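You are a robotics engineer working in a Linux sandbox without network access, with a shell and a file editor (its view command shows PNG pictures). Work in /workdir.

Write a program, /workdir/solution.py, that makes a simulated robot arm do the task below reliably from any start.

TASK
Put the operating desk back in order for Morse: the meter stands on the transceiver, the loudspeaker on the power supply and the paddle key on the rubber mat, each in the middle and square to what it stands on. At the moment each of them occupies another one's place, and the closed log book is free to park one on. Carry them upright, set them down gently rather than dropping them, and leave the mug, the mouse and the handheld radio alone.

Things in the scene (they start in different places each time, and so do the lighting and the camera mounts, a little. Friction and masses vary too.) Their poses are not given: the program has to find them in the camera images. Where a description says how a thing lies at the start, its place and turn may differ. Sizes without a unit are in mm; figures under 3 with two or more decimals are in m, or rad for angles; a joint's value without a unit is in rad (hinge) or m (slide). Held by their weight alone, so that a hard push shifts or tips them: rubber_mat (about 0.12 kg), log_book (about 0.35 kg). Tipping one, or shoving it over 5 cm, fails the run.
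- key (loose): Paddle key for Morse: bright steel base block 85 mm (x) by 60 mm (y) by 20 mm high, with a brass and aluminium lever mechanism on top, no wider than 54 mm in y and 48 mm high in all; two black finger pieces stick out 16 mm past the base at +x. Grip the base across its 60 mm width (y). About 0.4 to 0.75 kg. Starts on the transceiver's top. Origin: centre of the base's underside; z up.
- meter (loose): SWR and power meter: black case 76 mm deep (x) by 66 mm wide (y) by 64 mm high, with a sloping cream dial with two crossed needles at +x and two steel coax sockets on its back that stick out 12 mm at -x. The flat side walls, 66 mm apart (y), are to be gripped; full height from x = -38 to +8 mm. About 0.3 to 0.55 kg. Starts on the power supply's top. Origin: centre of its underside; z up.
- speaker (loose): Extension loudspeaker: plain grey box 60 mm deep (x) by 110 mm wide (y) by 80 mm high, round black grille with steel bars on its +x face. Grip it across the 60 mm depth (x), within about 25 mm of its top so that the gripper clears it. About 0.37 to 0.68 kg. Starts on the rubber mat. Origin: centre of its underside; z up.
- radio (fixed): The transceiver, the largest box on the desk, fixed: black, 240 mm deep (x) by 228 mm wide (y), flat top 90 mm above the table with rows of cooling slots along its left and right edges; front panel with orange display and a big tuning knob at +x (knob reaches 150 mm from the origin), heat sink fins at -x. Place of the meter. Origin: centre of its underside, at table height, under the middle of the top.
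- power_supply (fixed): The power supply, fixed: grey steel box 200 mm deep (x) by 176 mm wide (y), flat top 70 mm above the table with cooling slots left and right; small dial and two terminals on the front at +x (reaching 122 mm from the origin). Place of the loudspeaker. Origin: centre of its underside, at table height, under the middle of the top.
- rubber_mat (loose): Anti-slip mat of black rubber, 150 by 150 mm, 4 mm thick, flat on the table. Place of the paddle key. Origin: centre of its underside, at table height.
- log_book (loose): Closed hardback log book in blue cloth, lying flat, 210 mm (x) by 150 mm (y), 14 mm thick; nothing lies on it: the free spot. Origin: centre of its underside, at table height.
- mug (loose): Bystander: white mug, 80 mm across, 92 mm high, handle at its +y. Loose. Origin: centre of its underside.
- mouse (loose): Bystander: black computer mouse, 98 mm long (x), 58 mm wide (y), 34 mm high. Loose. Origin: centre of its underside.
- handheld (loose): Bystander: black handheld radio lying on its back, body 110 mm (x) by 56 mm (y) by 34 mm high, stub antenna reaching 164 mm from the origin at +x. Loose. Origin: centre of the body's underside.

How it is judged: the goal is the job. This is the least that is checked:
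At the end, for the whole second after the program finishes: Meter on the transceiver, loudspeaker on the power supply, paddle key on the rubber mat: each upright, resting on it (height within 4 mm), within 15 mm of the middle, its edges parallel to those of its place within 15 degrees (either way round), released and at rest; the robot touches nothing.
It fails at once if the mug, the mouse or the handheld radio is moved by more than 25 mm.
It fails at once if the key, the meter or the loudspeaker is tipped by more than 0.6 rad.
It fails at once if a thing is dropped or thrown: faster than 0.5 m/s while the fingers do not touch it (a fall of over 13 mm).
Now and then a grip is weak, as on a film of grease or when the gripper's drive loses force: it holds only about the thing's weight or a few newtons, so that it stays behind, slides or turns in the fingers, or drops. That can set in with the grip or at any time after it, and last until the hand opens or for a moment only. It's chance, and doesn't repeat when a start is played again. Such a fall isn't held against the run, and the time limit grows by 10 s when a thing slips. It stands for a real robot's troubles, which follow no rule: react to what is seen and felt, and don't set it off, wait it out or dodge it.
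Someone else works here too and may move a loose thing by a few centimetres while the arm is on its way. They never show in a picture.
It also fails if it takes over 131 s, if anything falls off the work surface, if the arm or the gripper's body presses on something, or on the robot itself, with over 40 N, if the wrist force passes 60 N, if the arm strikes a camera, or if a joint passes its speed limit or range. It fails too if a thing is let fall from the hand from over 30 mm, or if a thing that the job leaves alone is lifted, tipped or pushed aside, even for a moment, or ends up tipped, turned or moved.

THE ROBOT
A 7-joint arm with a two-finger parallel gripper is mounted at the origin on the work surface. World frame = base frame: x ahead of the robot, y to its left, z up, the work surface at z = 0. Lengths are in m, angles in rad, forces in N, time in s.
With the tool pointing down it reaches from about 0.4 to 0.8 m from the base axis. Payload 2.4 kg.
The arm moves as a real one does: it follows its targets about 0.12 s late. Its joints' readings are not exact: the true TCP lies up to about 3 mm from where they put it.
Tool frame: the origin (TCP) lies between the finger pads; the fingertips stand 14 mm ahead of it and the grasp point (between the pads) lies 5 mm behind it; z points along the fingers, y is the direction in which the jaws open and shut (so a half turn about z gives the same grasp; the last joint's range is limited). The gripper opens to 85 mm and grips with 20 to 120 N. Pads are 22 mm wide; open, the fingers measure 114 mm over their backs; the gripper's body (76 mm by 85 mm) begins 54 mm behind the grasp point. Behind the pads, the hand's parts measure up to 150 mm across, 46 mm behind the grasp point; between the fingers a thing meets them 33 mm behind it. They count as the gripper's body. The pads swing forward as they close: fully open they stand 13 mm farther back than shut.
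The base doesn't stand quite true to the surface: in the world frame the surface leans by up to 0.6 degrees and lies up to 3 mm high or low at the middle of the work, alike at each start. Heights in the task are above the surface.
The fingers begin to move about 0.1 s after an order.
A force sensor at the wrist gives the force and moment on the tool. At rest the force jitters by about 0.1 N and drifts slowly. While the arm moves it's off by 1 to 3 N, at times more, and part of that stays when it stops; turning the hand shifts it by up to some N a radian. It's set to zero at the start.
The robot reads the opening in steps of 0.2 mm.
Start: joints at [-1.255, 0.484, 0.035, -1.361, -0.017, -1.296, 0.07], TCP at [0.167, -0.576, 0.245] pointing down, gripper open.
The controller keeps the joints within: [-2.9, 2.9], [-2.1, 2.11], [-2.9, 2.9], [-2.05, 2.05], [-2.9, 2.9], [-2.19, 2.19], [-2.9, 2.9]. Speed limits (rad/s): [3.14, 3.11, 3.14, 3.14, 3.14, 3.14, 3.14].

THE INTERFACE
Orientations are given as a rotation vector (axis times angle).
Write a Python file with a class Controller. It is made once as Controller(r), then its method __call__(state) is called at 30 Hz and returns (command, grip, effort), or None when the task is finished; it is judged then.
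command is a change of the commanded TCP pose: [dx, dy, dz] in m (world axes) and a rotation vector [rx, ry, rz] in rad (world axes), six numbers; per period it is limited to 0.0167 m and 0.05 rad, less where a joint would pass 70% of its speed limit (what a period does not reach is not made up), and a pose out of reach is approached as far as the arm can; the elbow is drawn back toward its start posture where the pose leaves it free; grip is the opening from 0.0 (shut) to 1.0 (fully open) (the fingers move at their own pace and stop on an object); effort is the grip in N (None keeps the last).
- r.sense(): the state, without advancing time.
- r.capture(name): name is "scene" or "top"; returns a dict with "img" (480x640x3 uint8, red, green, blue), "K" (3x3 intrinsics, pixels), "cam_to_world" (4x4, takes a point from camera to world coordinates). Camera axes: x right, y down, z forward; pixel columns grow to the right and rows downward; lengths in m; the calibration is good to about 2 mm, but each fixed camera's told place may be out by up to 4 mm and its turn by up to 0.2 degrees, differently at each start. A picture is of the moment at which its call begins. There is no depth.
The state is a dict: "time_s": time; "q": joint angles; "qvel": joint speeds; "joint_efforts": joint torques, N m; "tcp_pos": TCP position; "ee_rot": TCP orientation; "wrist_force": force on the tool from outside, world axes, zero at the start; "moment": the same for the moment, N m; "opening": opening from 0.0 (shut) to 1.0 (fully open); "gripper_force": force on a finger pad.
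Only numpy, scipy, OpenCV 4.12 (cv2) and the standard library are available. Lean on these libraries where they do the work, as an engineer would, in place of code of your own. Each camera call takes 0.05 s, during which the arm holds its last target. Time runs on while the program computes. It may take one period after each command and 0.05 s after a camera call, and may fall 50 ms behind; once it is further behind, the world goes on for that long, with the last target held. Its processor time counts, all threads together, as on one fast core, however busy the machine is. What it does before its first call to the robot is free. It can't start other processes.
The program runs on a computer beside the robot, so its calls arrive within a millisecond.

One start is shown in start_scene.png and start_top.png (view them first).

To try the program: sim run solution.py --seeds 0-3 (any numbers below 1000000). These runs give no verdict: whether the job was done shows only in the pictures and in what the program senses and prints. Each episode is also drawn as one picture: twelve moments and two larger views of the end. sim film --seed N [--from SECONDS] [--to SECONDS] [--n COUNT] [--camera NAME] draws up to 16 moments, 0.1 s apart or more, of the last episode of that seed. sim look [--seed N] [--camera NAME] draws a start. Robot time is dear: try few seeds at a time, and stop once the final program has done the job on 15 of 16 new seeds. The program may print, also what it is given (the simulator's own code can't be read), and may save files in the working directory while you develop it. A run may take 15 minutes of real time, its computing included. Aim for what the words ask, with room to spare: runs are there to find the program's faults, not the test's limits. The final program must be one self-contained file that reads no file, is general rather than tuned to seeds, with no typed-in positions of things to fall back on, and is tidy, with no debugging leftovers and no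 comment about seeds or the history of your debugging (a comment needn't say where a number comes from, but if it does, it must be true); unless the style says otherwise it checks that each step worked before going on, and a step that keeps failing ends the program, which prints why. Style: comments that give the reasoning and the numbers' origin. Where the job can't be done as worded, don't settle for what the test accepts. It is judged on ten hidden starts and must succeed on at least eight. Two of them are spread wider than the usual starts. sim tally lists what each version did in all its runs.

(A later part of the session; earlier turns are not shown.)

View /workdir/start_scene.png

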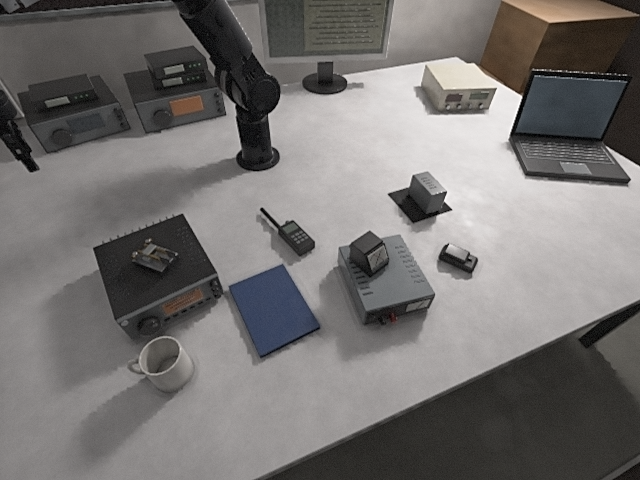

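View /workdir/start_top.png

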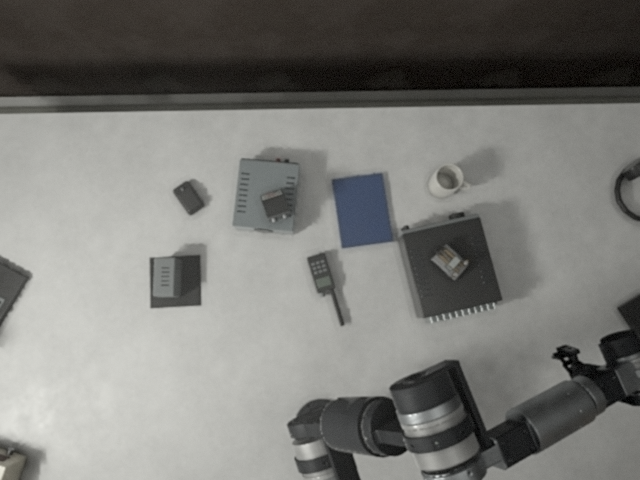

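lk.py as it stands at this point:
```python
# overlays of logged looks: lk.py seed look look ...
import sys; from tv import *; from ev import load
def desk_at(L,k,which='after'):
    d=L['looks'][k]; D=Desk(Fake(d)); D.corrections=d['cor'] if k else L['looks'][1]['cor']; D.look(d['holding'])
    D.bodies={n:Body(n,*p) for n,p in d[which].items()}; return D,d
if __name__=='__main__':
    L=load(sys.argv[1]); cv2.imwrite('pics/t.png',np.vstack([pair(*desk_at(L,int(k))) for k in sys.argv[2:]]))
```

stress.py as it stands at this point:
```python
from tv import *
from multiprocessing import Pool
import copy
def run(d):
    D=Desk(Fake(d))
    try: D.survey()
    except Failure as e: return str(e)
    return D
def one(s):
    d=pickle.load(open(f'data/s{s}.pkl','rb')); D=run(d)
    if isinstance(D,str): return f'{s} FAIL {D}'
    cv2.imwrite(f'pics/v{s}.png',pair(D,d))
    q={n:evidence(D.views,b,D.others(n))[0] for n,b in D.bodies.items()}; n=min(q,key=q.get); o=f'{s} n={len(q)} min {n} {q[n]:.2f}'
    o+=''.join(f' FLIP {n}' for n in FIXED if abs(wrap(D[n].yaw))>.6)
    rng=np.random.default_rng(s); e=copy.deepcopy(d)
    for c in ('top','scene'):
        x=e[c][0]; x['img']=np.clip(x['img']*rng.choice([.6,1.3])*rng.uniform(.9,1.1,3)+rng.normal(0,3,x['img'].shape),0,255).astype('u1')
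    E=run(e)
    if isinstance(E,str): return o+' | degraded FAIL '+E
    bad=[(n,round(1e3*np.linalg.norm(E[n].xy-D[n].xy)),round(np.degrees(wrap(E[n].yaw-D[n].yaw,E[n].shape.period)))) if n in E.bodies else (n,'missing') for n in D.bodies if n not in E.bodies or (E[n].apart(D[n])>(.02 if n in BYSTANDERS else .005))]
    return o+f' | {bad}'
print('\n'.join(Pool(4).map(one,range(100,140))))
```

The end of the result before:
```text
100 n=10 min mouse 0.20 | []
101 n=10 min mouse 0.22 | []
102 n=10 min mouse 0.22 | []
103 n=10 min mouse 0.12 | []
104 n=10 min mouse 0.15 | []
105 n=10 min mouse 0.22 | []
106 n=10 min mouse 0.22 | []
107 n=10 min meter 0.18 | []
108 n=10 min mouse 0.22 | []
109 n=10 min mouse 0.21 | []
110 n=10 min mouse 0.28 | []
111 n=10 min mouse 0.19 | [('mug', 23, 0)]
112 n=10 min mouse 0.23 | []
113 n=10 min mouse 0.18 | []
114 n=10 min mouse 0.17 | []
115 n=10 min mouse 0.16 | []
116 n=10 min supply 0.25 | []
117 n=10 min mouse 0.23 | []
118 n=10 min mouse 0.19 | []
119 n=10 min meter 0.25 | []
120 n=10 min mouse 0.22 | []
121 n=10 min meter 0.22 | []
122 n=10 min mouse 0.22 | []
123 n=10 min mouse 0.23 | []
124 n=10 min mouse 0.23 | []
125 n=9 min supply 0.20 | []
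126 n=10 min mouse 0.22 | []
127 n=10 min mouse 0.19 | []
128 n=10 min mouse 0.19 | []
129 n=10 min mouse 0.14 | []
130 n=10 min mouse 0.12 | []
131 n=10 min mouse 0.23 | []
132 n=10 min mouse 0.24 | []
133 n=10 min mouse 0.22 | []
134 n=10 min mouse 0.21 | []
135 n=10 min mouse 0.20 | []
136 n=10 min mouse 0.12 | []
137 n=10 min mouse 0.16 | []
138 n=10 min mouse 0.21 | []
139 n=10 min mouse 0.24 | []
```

```bash
cd /workdir; python3 -c "
import cv2,numpy as np
cv2.imwrite('pics/t.png',np.vstack([cv2.imread(f'pics/v{s}.png') for s in (125,111,107,130)]))"; sed -n '/^class Desk/,$p' solution.py
```

View /workdir/pics/t.png

```text
class Desk:
    """What is known of where everything is."""

    # Centres of search tiles, 0.32 m square, that cover the reachable desk in front of the robot.
    TILES = [(x, y) for x in (0.37, 0.67) for y in (-0.48, -0.16, 0.16, 0.48)]

    def __init__(self, robot):
        self.robot = robot
        self.bodies = {}
        self.corrections = np.zeros((2, 6))
        self.views = []

    def __getitem__(self, name):
        return self.bodies[name]

    def others(self, name):
        return [body for body in self.bodies.values() if body.name != name]

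    def look(self, holding=None):
        blinds = arm_blinds(self.robot.sense(), holding)
        self.views = [View(self.robot.capture(camera), correction, blinds)
                      for camera, correction in zip(("top", "scene"), self.corrections)]

    def support(self, xy):
        """The place under a point, or None for the bare desk."""
        return next((self[name] for name in PLACES if name in self.bodies and self[name].covers(xy)), None)

    def level(self, xy):
        place = self.support(xy)
        return place.top if place else 0.0

    def accept(self, body):
        """Polish a match and keep it, if the pictures bear it out.

        Black on black is faint, but a search whose best match is just where the body was expected is no
        accident, so such a match needs less evidence.
        """
        if body is None:
            return False
        others = self.others(body.name)
        if body.name not in BYSTANDERS:
            refine(self.views, [body], others)
        quality, share = evidence(self.views, body, others)
        expected = body.name in BELONGS_ON and body.name in self.bodies and body.apart(self[body.name]) < 0.008
        if quality < (0.0 if expected else SURE) or share < IN_SIGHT:
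            return False
        self.bodies[body.name] = body
        return True

    def scan(self, name):
        """Search the bare desk, coarsely by the top camera alone."""
        def free(body):
            return not any(other.covers(body.xy, body.shape.half.min() / 2) for other in self.others(name))

        guesses = [Body(name, tile, 0.0) for tile in self.TILES]
        return search(self.views, guesses, 0.16, allowed=free, keep=12, scouts=self.views[:1])

    def survey(self):
        """Find everything, and line the two cameras up with each other."""
        self.bodies, self.corrections = {}, np.zeros((2, 6))
        self.look()
        for name in PLACES:
            self.bodies[name] = self.scan(name)
            if self[name] is None:
                raise Failure(f"cannot find the {name}")
        refine(self.views, list(self.bodies.values()), align=True)
        # With the cameras agreeing, the nearly square boxes' fronts can be told with certainty.
        for name in PLACES:
            if not self.accept(search(self.views, [self[name]], 0.016)):
                raise Failure(f"cannot find the {name}")
        for name, place in STARTS_ON.items():
            if not self.find(name, self[place].xy, 0.1):
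                raise Failure(f"cannot find the {name} on the {place}")
        self.corrections = refine(self.views, list(self.bodies.values()), align=True)
        for name in BYSTANDERS:
            self.accept(self.scan(name))

    def vacant(self, body):
        """Nothing else is known to be there; the meter's model would also fit the handheld radio fairly well."""
        others = [other for other in self.others(body.name) if other.name not in PLACES]
        return not any(other.covers(body.xy, 0.015) for other in others)

    def find(self, name, xy, half):
        """Search for a thing at any turn, on every surface within `half` of a point."""
        def stands(body):
            return self.level(body.xy) == body.level and self.vacant(body)

        levels = {self.level(xy + (dx, dy)) for dx in grid(half, half / 4) for dy in grid(half, half / 4)}
        return self.accept(search(self.views, [Body(name, xy, 0.0, level) for level in levels], half,
                                  allowed=stands, keep=10))

    def track(self, name):
        """Find a body again, allowing for a shift of a few centimetres. False if it is hidden or gone."""
        old = self[name]
        # The bystanders' models are rough, and a fit to a part of one would slide along it.
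        if evidence(self.views, old, self.others(name))[1] < (0.9 if name in BYSTANDERS else IN_SIGHT):
            return False
        body = search(self.views, [old], 0.06, turn=0.5, allowed=lambda b: name in PLACES or self.vacant(b), keep=3)
        if body and name in BELONGS_ON and self.level(body.xy) != body.level:  # now on another surface
            return self.find(name, old.xy, 0.06)
        return self.accept(body)


# -------------------------------------------------------------------------------------------- carrying route

REACH = (0.43, 0.78)  # radii between which the hand is led; nearer in, the elbow is at its limit
CELL = 0.01


def carry_route(desk, name, start, goal):
    """Points (x, y, height of the thing's underside above the desk) along which to carry it, and for each
    whether the thing could be put down there.

    A grip may fail at any moment, so the route keeps low, over flat ground and away from the other loose
    things where it can: what falls there lands upright and hits nothing.
    """
    corner, size = np.array([0.0, -0.85]), (90, 170)
    centres = corner + CELL * np.stack(np.indices(size), -1)
    ground, loose, taken = np.zeros(size), np.zeros(size, bool), np.zeros(size)
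    # The thing's radius and a margin; loose things get 3 cm more, as someone may shift them meanwhile.
    room = SHAPES[name].radius + 0.025
    for body in desk.others(name):
        local = body.to_local(np.dstack([centres, ground]))[..., :2]
        extent = body.shape.extent
        if body.name == "handheld":  # body and antenna span -55 to 164 mm
            local, extent = local - (0.055, 0), (0.11, 0.028)
        elif body.name == "mug":  # the handle may be on any side
            extent = (0.065, 0.065)
        gap = np.linalg.norm(np.maximum(np.abs(local) - extent, 0), axis=-1)
        if body.name in PLACES:
            ground[gap == 0] = body.top
        else:
            loose |= gap < room - 0.01
        taken = np.maximum(taken, body.top * (gap < room + (0 if body.name in FIXED else 0.03)))
    for unseen in set(BYSTANDERS) - set(desk.bodies):  # it could be anywhere
        taken = np.maximum(taken, SHAPES[unseen].height)

    ledge = ndimage.morphological_gradient(ground, size=11)  # a step in the ground within 5 cm
    radius = np.linalg.norm(centres, axis=-1)
    # Per cell of length: extra for a loose thing or a ledge below, for the height of a fall, and out of reach.
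    cost = (1 + 8 * loose + 6 * ramp(ledge, 0.005, 0.04) + 40 * (taken - ground).clip(0)
            + 1000 * np.abs(radius - radius.clip(*REACH))).ravel()
    index = np.arange(cost.size).reshape(size)
    links = [(index[:-1], index[1:], 1), (index[:, :-1], index[:, 1:], 1),
             (index[:-1, :-1], index[1:, 1:], 2 ** 0.5), (index[:-1, 1:], index[1:, :-1], 2 ** 0.5)]
    graph = sum(sparse.csr_array((length * (cost[a] + cost[b]).ravel(), (a.ravel(), b.ravel())), (cost.size,) * 2)
                for a, b, length in links)

    def cell(xy):
        return tuple(np.rint((xy - corner) / CELL).astype(int).clip(0, np.array(size) - 1).T)

    _, toward_goal = dijkstra(graph, directed=False, indices=index[cell(goal)], return_predecessors=True)
    nodes = [index[cell(start)]]
    while toward_goal[nodes[-1]] >= 0:
        nodes.append(toward_goal[nodes[-1]])
    # Padding with the end points keeps them in place while the corners are rounded.
    path = np.vstack([[start] * 12, centres.reshape(-1, 2)[nodes[1:-1]], [goal] * 12])
    path = resample(ndimage.gaussian_filter1d(path, 3, axis=0, mode="nearest", radius=11), CELL / 2)
    # Dips under 15 cm long are bridged, as bobbing would shake the grip, and ramps of 45 degrees lead up to
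    # each obstacle. Widening them before smoothing keeps every point clear.
    along = np.arange(len(path)) * CELL / 2
    height = ndimage.grey_closing(np.pad(taken[cell(path)], 31, mode="edge"), 31)[31:-31]
    height = (height - np.abs(along - along[:, None])).max(1)
    height = ndimage.uniform_filter1d(ndimage.maximum_filter1d(height, 7), 7, mode="nearest")
    safe = ndimage.minimum_filter((ledge == 0) & ~loose, size=7)  # with 3 cm to brake in
    return np.c_[path, height + GRIPS[name].clearance], safe[cell(path)]


def arc_lengths(points):
    return np.r_[0, np.linalg.norm(np.diff(points, axis=0), axis=1).cumsum()]


def points_at(points, lengths, wanted):
    return np.transpose([np.interp(wanted, lengths, column) for column in points.T])


def resample(points, step):
    lengths = arc_lengths(points)
    return points_at(points, lengths, np.linspace(0, lengths[-1], int(lengths[-1] / step) + 2))


# ------------------------------------------------------------------------------------------------------- arm

OPEN = 0.085
EFFORT = 60.0  # eight times the heaviest thing's weight, half of what the gripper can give


class Arm:
    """Motions of the downward hand, whose pose is (x, y, z, yaw). Each is a generator of commands."""

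    def __init__(self, state):
        self.state, self.width = state, OPEN
        self.pad_forces = deque(maxlen=4)
        self.rotation = Rotation.from_rotvec(state["ee_rot"])
        self.target = np.array([*state["tcp_pos"], azimuth(self.rotation.apply((1, 0, 0)))])

    @property
    def position(self):
        return np.array(self.state["tcp_pos"])

    @property
    def lift(self):
        """Upward force on the hand."""
        return self.state["wrist_force"][2]

    @property
    def opening(self):
        return self.state["opening"] * OPEN

    @property
    def empty(self):
        """The fingers have reached the width ordered, so nothing is between them."""
        return self.opening < self.width + 0.004

    @property
    def weak(self):
        """The pads have pressed with under half the effort for four periods running."""
        return max(self.pad_forces) < EFFORT / 2

    def at_height(self, z):
        return np.array([*self.target[:2], z, self.target[3]])

    def step(self, pose):
        rotation = Rotation.from_euler("ZX", (pose[3], np.pi))
        command = np.r_[pose[:3] - self.target[:3], (rotation * self.rotation.inv()).as_rotvec()]
        self.target, self.rotation = np.array(pose), rotation
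        self.state = yield command, self.width / OPEN, EFFORT
        self.pad_forces.append(self.state["gripper_force"])

    def rest(self, seconds):
        """Hold still; returns the mean upward force of the last 0.1 s."""
        forces = []
        for _ in range(round(seconds / PERIOD)):
            yield from self.step(self.target)
            forces.append(self.lift)
        return np.mean(forces[-3:])

    def follow(self, poses, speed, stop=lambda: False):
        """Run through the poses with smooth ramps, braking on the path if `stop`. True if the end is reached."""
        poses = np.vstack([self.target, poses])
        lengths = arc_lengths(poses * (1, 1, 1, 0.3))  # a radian counts 0.3 m, which keeps turns under the limit
        acceleration, s, v, braking = 0.7, 0.0, 0.0, False
        while s < lengths[-1]:
            braking = braking or stop()
            if braking:
                v -= 3 * acceleration * PERIOD
                if v <= 0:
                    return False
            else:
                v = min(v + acceleration * PERIOD, speed, np.sqrt(1.6 * acceleration * (lengths[-1] - s)))
            s += v * PERIOD
            yield from self.step(points_at(poses, lengths, s))
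        return not braking

    def to_height(self, z, speed=0.25, stop=lambda: False):
        return (yield from self.follow([self.at_height(z)], speed, stop))

    def settle(self):
        """Wait out the arm's lag, and make up whatever the controller's limits cut from the commands."""
        goal = self.target
        for _ in range(3):
            for _ in range(5):
                yield from self.rest(0.25)
                rotation = Rotation.from_rotvec(self.state["ee_rot"])
                error = (rotation * self.rotation.inv()).as_rotvec()
                if np.linalg.norm(self.position - goal[:3]) < 0.003 and np.linalg.norm(error) < 0.015:
                    return
            self.target, self.rotation = np.array([*self.position, goal[3] + error[2]]), rotation
            yield from self.follow([goal], 0.1)
        raise Failure(f"the arm cannot reach {goal[:3].round(3)}")

    def feel_down(self, z, limit, pace=1.0):
        """Go down to z, or until the upward force passes `limit`. True on contact.

        At contact the arm's lag (0.19 s with the reaction) turns into force by its stiffness, measured at about
        2.7 / r^2 N/mm at radius r. Full pace keeps that near 30 N, half the wrist's limit.
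        """
        speed = pace * min(0.058 * (self.target[:2] ** 2).sum(), 0.03)
        while self.lift < limit:
            if self.target[2] <= z:
                return False
            yield from self.step(self.at_height(max(self.target[2] - speed * PERIOD, z)))
        # Take back the target's lead, but for half a millimetre that keeps the contact.
        yield from self.step(self.at_height(self.position[2] - 0.5 * MM))
        return True

    def close(self, width):
        """Close at 45 mm/s, so that the pads ease a thing to the middle rather than knock it there.

        The order is for only 16 mm less than its width: should it slip out, the pads neither swing down onto
        its top nor catch the key by its levers.
        """
        for self.width in np.arange(OPEN, width - 0.016, -0.045 * PERIOD):
            yield from self.rest(PERIOD)
        yield from self.rest(0.2)

    def open(self):
        """Open, the first millimetres slowly, so that a thing that is not quite flat eases down."""
        for self.width in np.linspace(self.opening - 0.001, self.opening + 0.004, 9).clip(0, OPEN):
            yield from self.rest(PERIOD)
        self.width = OPEN
        for _ in range(60):
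            yield from self.rest(PERIOD)
            if self.opening > OPEN - 0.003:
                return
        raise Failure("the gripper does not open")


# ------------------------------------------------------------------------------------------------------- job

TRAVEL_Z = 0.195  # empty hand: 4 cm over the tallest stack, the meter on the transceiver
# For the last look the hand waits this far over a thing's top and this far beyond it as seen from the scene
# camera, which then has at least half of the thing in sight.
HOVER, STAND_BACK = 0.04, 0.025
# A thing is set right again if it is seen out by over half of the 15 mm and 15 degrees allowed. After LATE
# another move (about 20 s with its check) might overrun the 131 s, so only a near miss is still worth it.
CENTRED, SQUARE, LATE = 0.008, np.radians(8), 105.0
MAX_TRIES = 6  # per thing; parking takes two


class Controller:
    def __init__(self, robot):
        self.desk, self.arm = Desk(robot), Arm(robot.sense())
        self.home = self.arm.target.copy()
        self.tries = dict.fromkeys(BELONGS_ON, 0)
        # Offset from where the cameras see a point to where the hand finds it, and its uncertainty.
        self.offset, self.offset_variance = np.zeros(2), (3 * MM) ** 2 * np.eye(2)
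        self.last_set_down = None
        self.job = self.run()
        next(self.job)  # run it up to where it waits for the first state

    def __call__(self, state):
        try:
            return self.job.send(state)
        except StopIteration:
            for name, place in BELONGS_ON.items():
                distance, angle = self.misplacement(name)
                print(f"Done: the {name} is seen on the {place}, {distance / MM:.0f} mm from the middle and "
                      f"{np.degrees(angle):.0f} degrees from square.")
        except Failure as failure:
            print(f"Stopped: {failure}.")
        return None

    def run(self):
        self.arm.state = yield
        self.desk.survey()
        while True:
            move = self.next_move()
            if move is None:
                yield from self.inspect()
                if self.next_move() is None:
                    return
                continue
            name, place = move
            self.tries[name] += 1
            if self.tries[name] > MAX_TRIES:
                raise Failure(f"the {name} is still not in place after {MAX_TRIES} tries")
            try:
                yield from self.transfer(name, place)
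            except Setback as setback:
                print(f"At {self.arm.state['time_s']:.0f} s the {name} {setback}; trying again.")
                if setback.lost:
                    yield from self.inspect(lost=name)

    def misplacement(self, name):
        """How far a thing is from the middle of its place, and how far from square to it."""
        thing, place = self.desk[name], self.desk[BELONGS_ON[name]]
        return np.linalg.norm(thing.xy - place.xy), abs(wrap(thing.yaw - place.yaw, min(np.pi, place.shape.period)))

    def in_place(self, name):
        distance, angle = self.misplacement(name)
        slack = 1.6 if self.arm.state["time_s"] > LATE else 1.0
        return distance < slack * CENTRED and angle < slack * SQUARE

    def next_move(self):
        """(thing, place), or None when all is in order. A thing whose place is free goes there, the farthest
        from it first; if there is none, the one with the least detour is parked on the book."""
        desk = self.desk

        def free(place, name):
            return not any(desk[place].covers(desk[other].xy, 0.04) for other in BELONGS_ON if other != name)

        def detour(name):
            a, book, b = desk[name].xy, desk["book"].xy, desk[BELONGS_ON[name]].xy
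            return np.linalg.norm(a - book) + np.linalg.norm(book - b) - np.linalg.norm(a - b)

        waiting = [name for name in BELONGS_ON if not self.in_place(name)]
        if not waiting:
            return None
        ready = [name for name in waiting if free(BELONGS_ON[name], name)]
        if ready:
            name = max(ready, key=self.misplacement)
            return name, BELONGS_ON[name]
        name = min(waiting, key=detour)
        if not free("book", name):
            raise Failure("every place is taken, the log book too")
        return name, "book"

    def travel(self, pose):
        """Take the empty hand up, round the base at travelling height, and down to the pose."""
        arm = self.arm
        hop = np.linalg.norm(pose[:2] - arm.target[:2]) < 0.06  # too short to meet a neighbour
        height = max(pose[2], 0.0 if hop else TRAVEL_Z)
        if arm.target[2] < height:
            yield from arm.to_height(height)
        start = (np.hypot(*arm.target[:2]), azimuth(arm.target), *arm.target[2:])
        r, angle, z, yaw = np.linspace(start, (np.hypot(*pose[:2]), azimuth(pose), height, pose[3]), 40).T
        yield from arm.follow(np.c_[r * np.cos(angle), r * np.sin(angle), z, yaw], 0.4)
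        yield from arm.to_height(pose[2], 0.2)
        yield from arm.settle()

    def inspect(self, lost=None):
        """Swing the arm out of both cameras' way, to its start or the mirror image, and find things anew."""
        arm, desk = self.arm, self.desk
        aside = np.array([self.home[0], np.copysign(self.home[1], arm.target[1]), TRAVEL_Z, 0.0])
        aside[3] = arm.target[3] + azimuth(aside) - azimuth(arm.target)
        yield from self.travel(aside)
        desk.look()
        for name in ("mat", "book"):
            if not (desk.track(name) or desk.accept(desk.scan(name))):
                raise Failure(f"cannot find the {name} any more")
        for name in sorted(BELONGS_ON, key=lambda n: n == lost):
            xy = desk[name].xy
            if not ((name != lost and desk.track(name)) or desk.find(name, xy, 0.13) or desk.find(name, xy, 0.24)):
                raise Failure(f"cannot find the {name} standing upright any more")
        self.learn_offset()

    def hand_pose(self, body, flip):
        """The hand's pose when it holds the body; `flip` counts half turns, which give the same grasp."""
        grip = GRIPS[body.name]
        position = body.to_world(np.array([grip.ahead, 0, grip.height])) + (*self.offset, 0)
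        return np.array([*position, body.yaw + grip.turn + flip * np.pi])

    def learn_offset(self):
        """A thing just set down stood midway between the jaws, so where it is now seen along their axis
        measures the offset between cameras and hand: one Kalman update, with 2 mm for the scatter of a fit."""
        goal, self.last_set_down = self.last_set_down, None
        if goal is None or self.desk[goal.name] is goal:
            return
        jaws = rot_z(goal.yaw + GRIPS[goal.name].turn)[:2, 1]
        miss = self.desk[goal.name].xy - goal.xy
        if np.linalg.norm(miss) < 0.015:  # more than the cameras can be out: it has slipped or been moved
            gain = self.offset_variance @ jaws / (jaws @ self.offset_variance @ jaws + (2 * MM) ** 2)
            self.offset -= gain * (miss @ jaws)
            self.offset_variance -= np.outer(gain, jaws @ self.offset_variance)

    def destination(self, thing, place):
        """The thing in the middle of the place, square to it by the smaller turn."""
        place = self.desk[place]
        # Of the square mat's two axes, take the one that runs like the transceiver's.
        yaw = place.yaw
        if place.name == "mat":
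            yaw = self.desk["radio"].yaw + wrap(yaw - self.desk["radio"].yaw, np.pi / 2)
        return Body(thing.name, place.xy, thing.yaw + wrap(yaw - thing.yaw, np.pi), place.top)

    def choose_flip(self, thing, goal):
        """The grasp with the least turn to get there that keeps the last joint well within its 2.9 rad."""
        def cost(flip):
            poses = [self.hand_pose(body, flip) for body in (thing, goal)]
            twist = max(abs(azimuth(pose) - pose[3]) for pose in poses)  # about the last joint's angle
            return abs(poses[0][3] - self.arm.target[3]) + 100 * max(twist - 2.2, 0)

        return min(range(-6, 7), key=cost)

    def straddle(self, name, place):
        """Bring the open fingers down on both sides of the thing. Returns the flip of the grasp."""
        arm, desk = self.arm, self.desk
        landings = 0
        for _ in range(6):
            expected = desk[name]
            hover = self.hand_pose(expected, self.choose_flip(expected, self.destination(expected, place)))
            away = expected.xy - desk.views[1].eye[:2]
            hover[:2] += STAND_BACK * away / np.linalg.norm(away)
            hover[2] = desk_z(*expected.xy) + max(expected.top + HOVER, 0.11)  # and over the boxes and the mug
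            yield from self.travel(hover)
            # Someone may have moved it while the arm was on its way.
            desk.look()
            if not desk.track(name):
                raise Setback("is not where it was", lost=True)
            thing = desk[name]
            if thing.apart(expected) > 0.015:
                landings = 0
                continue
            for other in [n for n in desk.bodies if n not in (name, *FIXED)]:
                desk.track(other)
            self.learn_offset()

            flip = self.choose_flip(thing, self.destination(thing, place))
            grasp = self.hand_pose(thing, flip)
            # If a finger landed on it though it had not moved, the cameras are out: try to either side.
            grasp[:2] += (0.0, 0.006, -0.006)[landings % 3] * rot_z(grasp[3])[:2, 1]
            yield from arm.follow([[*grasp[:2], hover[2] - 0.015, grasp[3]]], 0.15)
            yield from arm.to_height(desk_z(*thing.xy) + thing.top + 0.008, 0.15)
            # From just over its top the way is felt, as a finger may yet land on it.
            limit = (yield from arm.rest(0.3)) + 5.0
            if not (yield from arm.feel_down(grasp[2], limit)) or arm.position[2] < grasp[2] + 0.004:
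                return flip
            landings += 1
        raise Setback("cannot be straddled", lost=True)

    def carry(self, name, end):
        """Lift the thing and carry it to above the hand pose `end`. False if the carry is broken off, because
        it is gone, or because the grip has gone weak over ground where it can be put down."""
        arm = self.arm
        route, safe = carry_route(self.desk, name, arm.target[:2], end[:2])
        z = desk_z(*route.T[:2]) + route[:, 2] + GRIPS[name].height
        yaw = np.linspace(arm.target[3], end[3], len(route))

        def stop():
            here = np.linalg.norm(route[:, :2] - arm.target[:2], axis=1).argmin()
            return arm.empty or (arm.weak and (safe[here] or here == 0))

        return ((yield from arm.to_height(z[0], 0.12, stop))
                and (yield from arm.follow(np.c_[route[:, :2], z, yaw], 0.3, stop)))

    def set_down(self, name, level, unloaded):
        """Lower the thing until the surface is felt to bear it, and only then let go."""
        arm, grip = self.arm, GRIPS[name]
        z = desk_z(*arm.target[:2]) + level + grip.height
        # It may have slid down in the fingers, so the feeling starts early; the last 5 mm are slower still.
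        yield from arm.to_height(min(arm.target[2], z + grip.slide + 0.008), 0.12, lambda: arm.empty)
        loaded = yield from arm.rest(0.3)
        limit = max(unloaded + 2.0, loaded + 3.5)  # its weight is off the hand, by more than the sensor wanders
        if not (arm.empty or (yield from arm.feel_down(z + 0.005, limit))
                or (yield from arm.feel_down(z - 0.02, limit, pace=0.35))):
            raise Failure(f"no surface is felt under the {name}")
        yield from arm.rest(0.15)
        slipped = arm.empty
        yield from arm.open()
        if slipped:
            raise Setback("slipped from the fingers", lost=True)

    def transfer(self, name, place):
        """Move one thing to the middle of a place, or raise a Setback."""
        arm, desk = self.arm, self.desk
        flip = yield from self.straddle(name, place)
        thing, grip = desk[name], GRIPS[name]
        unloaded = yield from arm.rest(0.25)
        yield from arm.close(grip.width)
        if abs(arm.opening - grip.width) > 0.004:  # a good grip reads up to 2 mm narrow
            yield from arm.open()
            raise Setback("is not squarely between the fingers", lost=True)
        if arm.weak:
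            yield from arm.open()
            raise Setback("is gripped too weakly to be lifted")

        grasp, start, start_yaw = arm.target, thing.xy, thing.yaw
        for _ in range(3):
            goal = self.destination(thing, place)
            arrived = yield from self.carry(name, self.hand_pose(goal, flip))
            # The estimate moves with the hand, so that a search for a fallen thing starts in the right spot.
            thing.xy, thing.yaw = start + (arm.target - grasp)[:2], start_yaw + (arm.target - grasp)[3]
            thing.level = desk.level(thing.xy)
            if not arrived:
                yield from self.set_down(name, thing.level, unloaded)
                raise Setback("was held too weakly and has been put down")
            yield from arm.settle()
            if place in FIXED:
                break
            # The mat or the book may have been shifted meanwhile.
            desk.look(holding=name)
            if not desk.track(place) or self.destination(thing, place).apart(goal) < 0.003:
                break
        yield from self.set_down(name, goal.level, unloaded)
        desk.bodies[name] = self.last_set_down = goal
```

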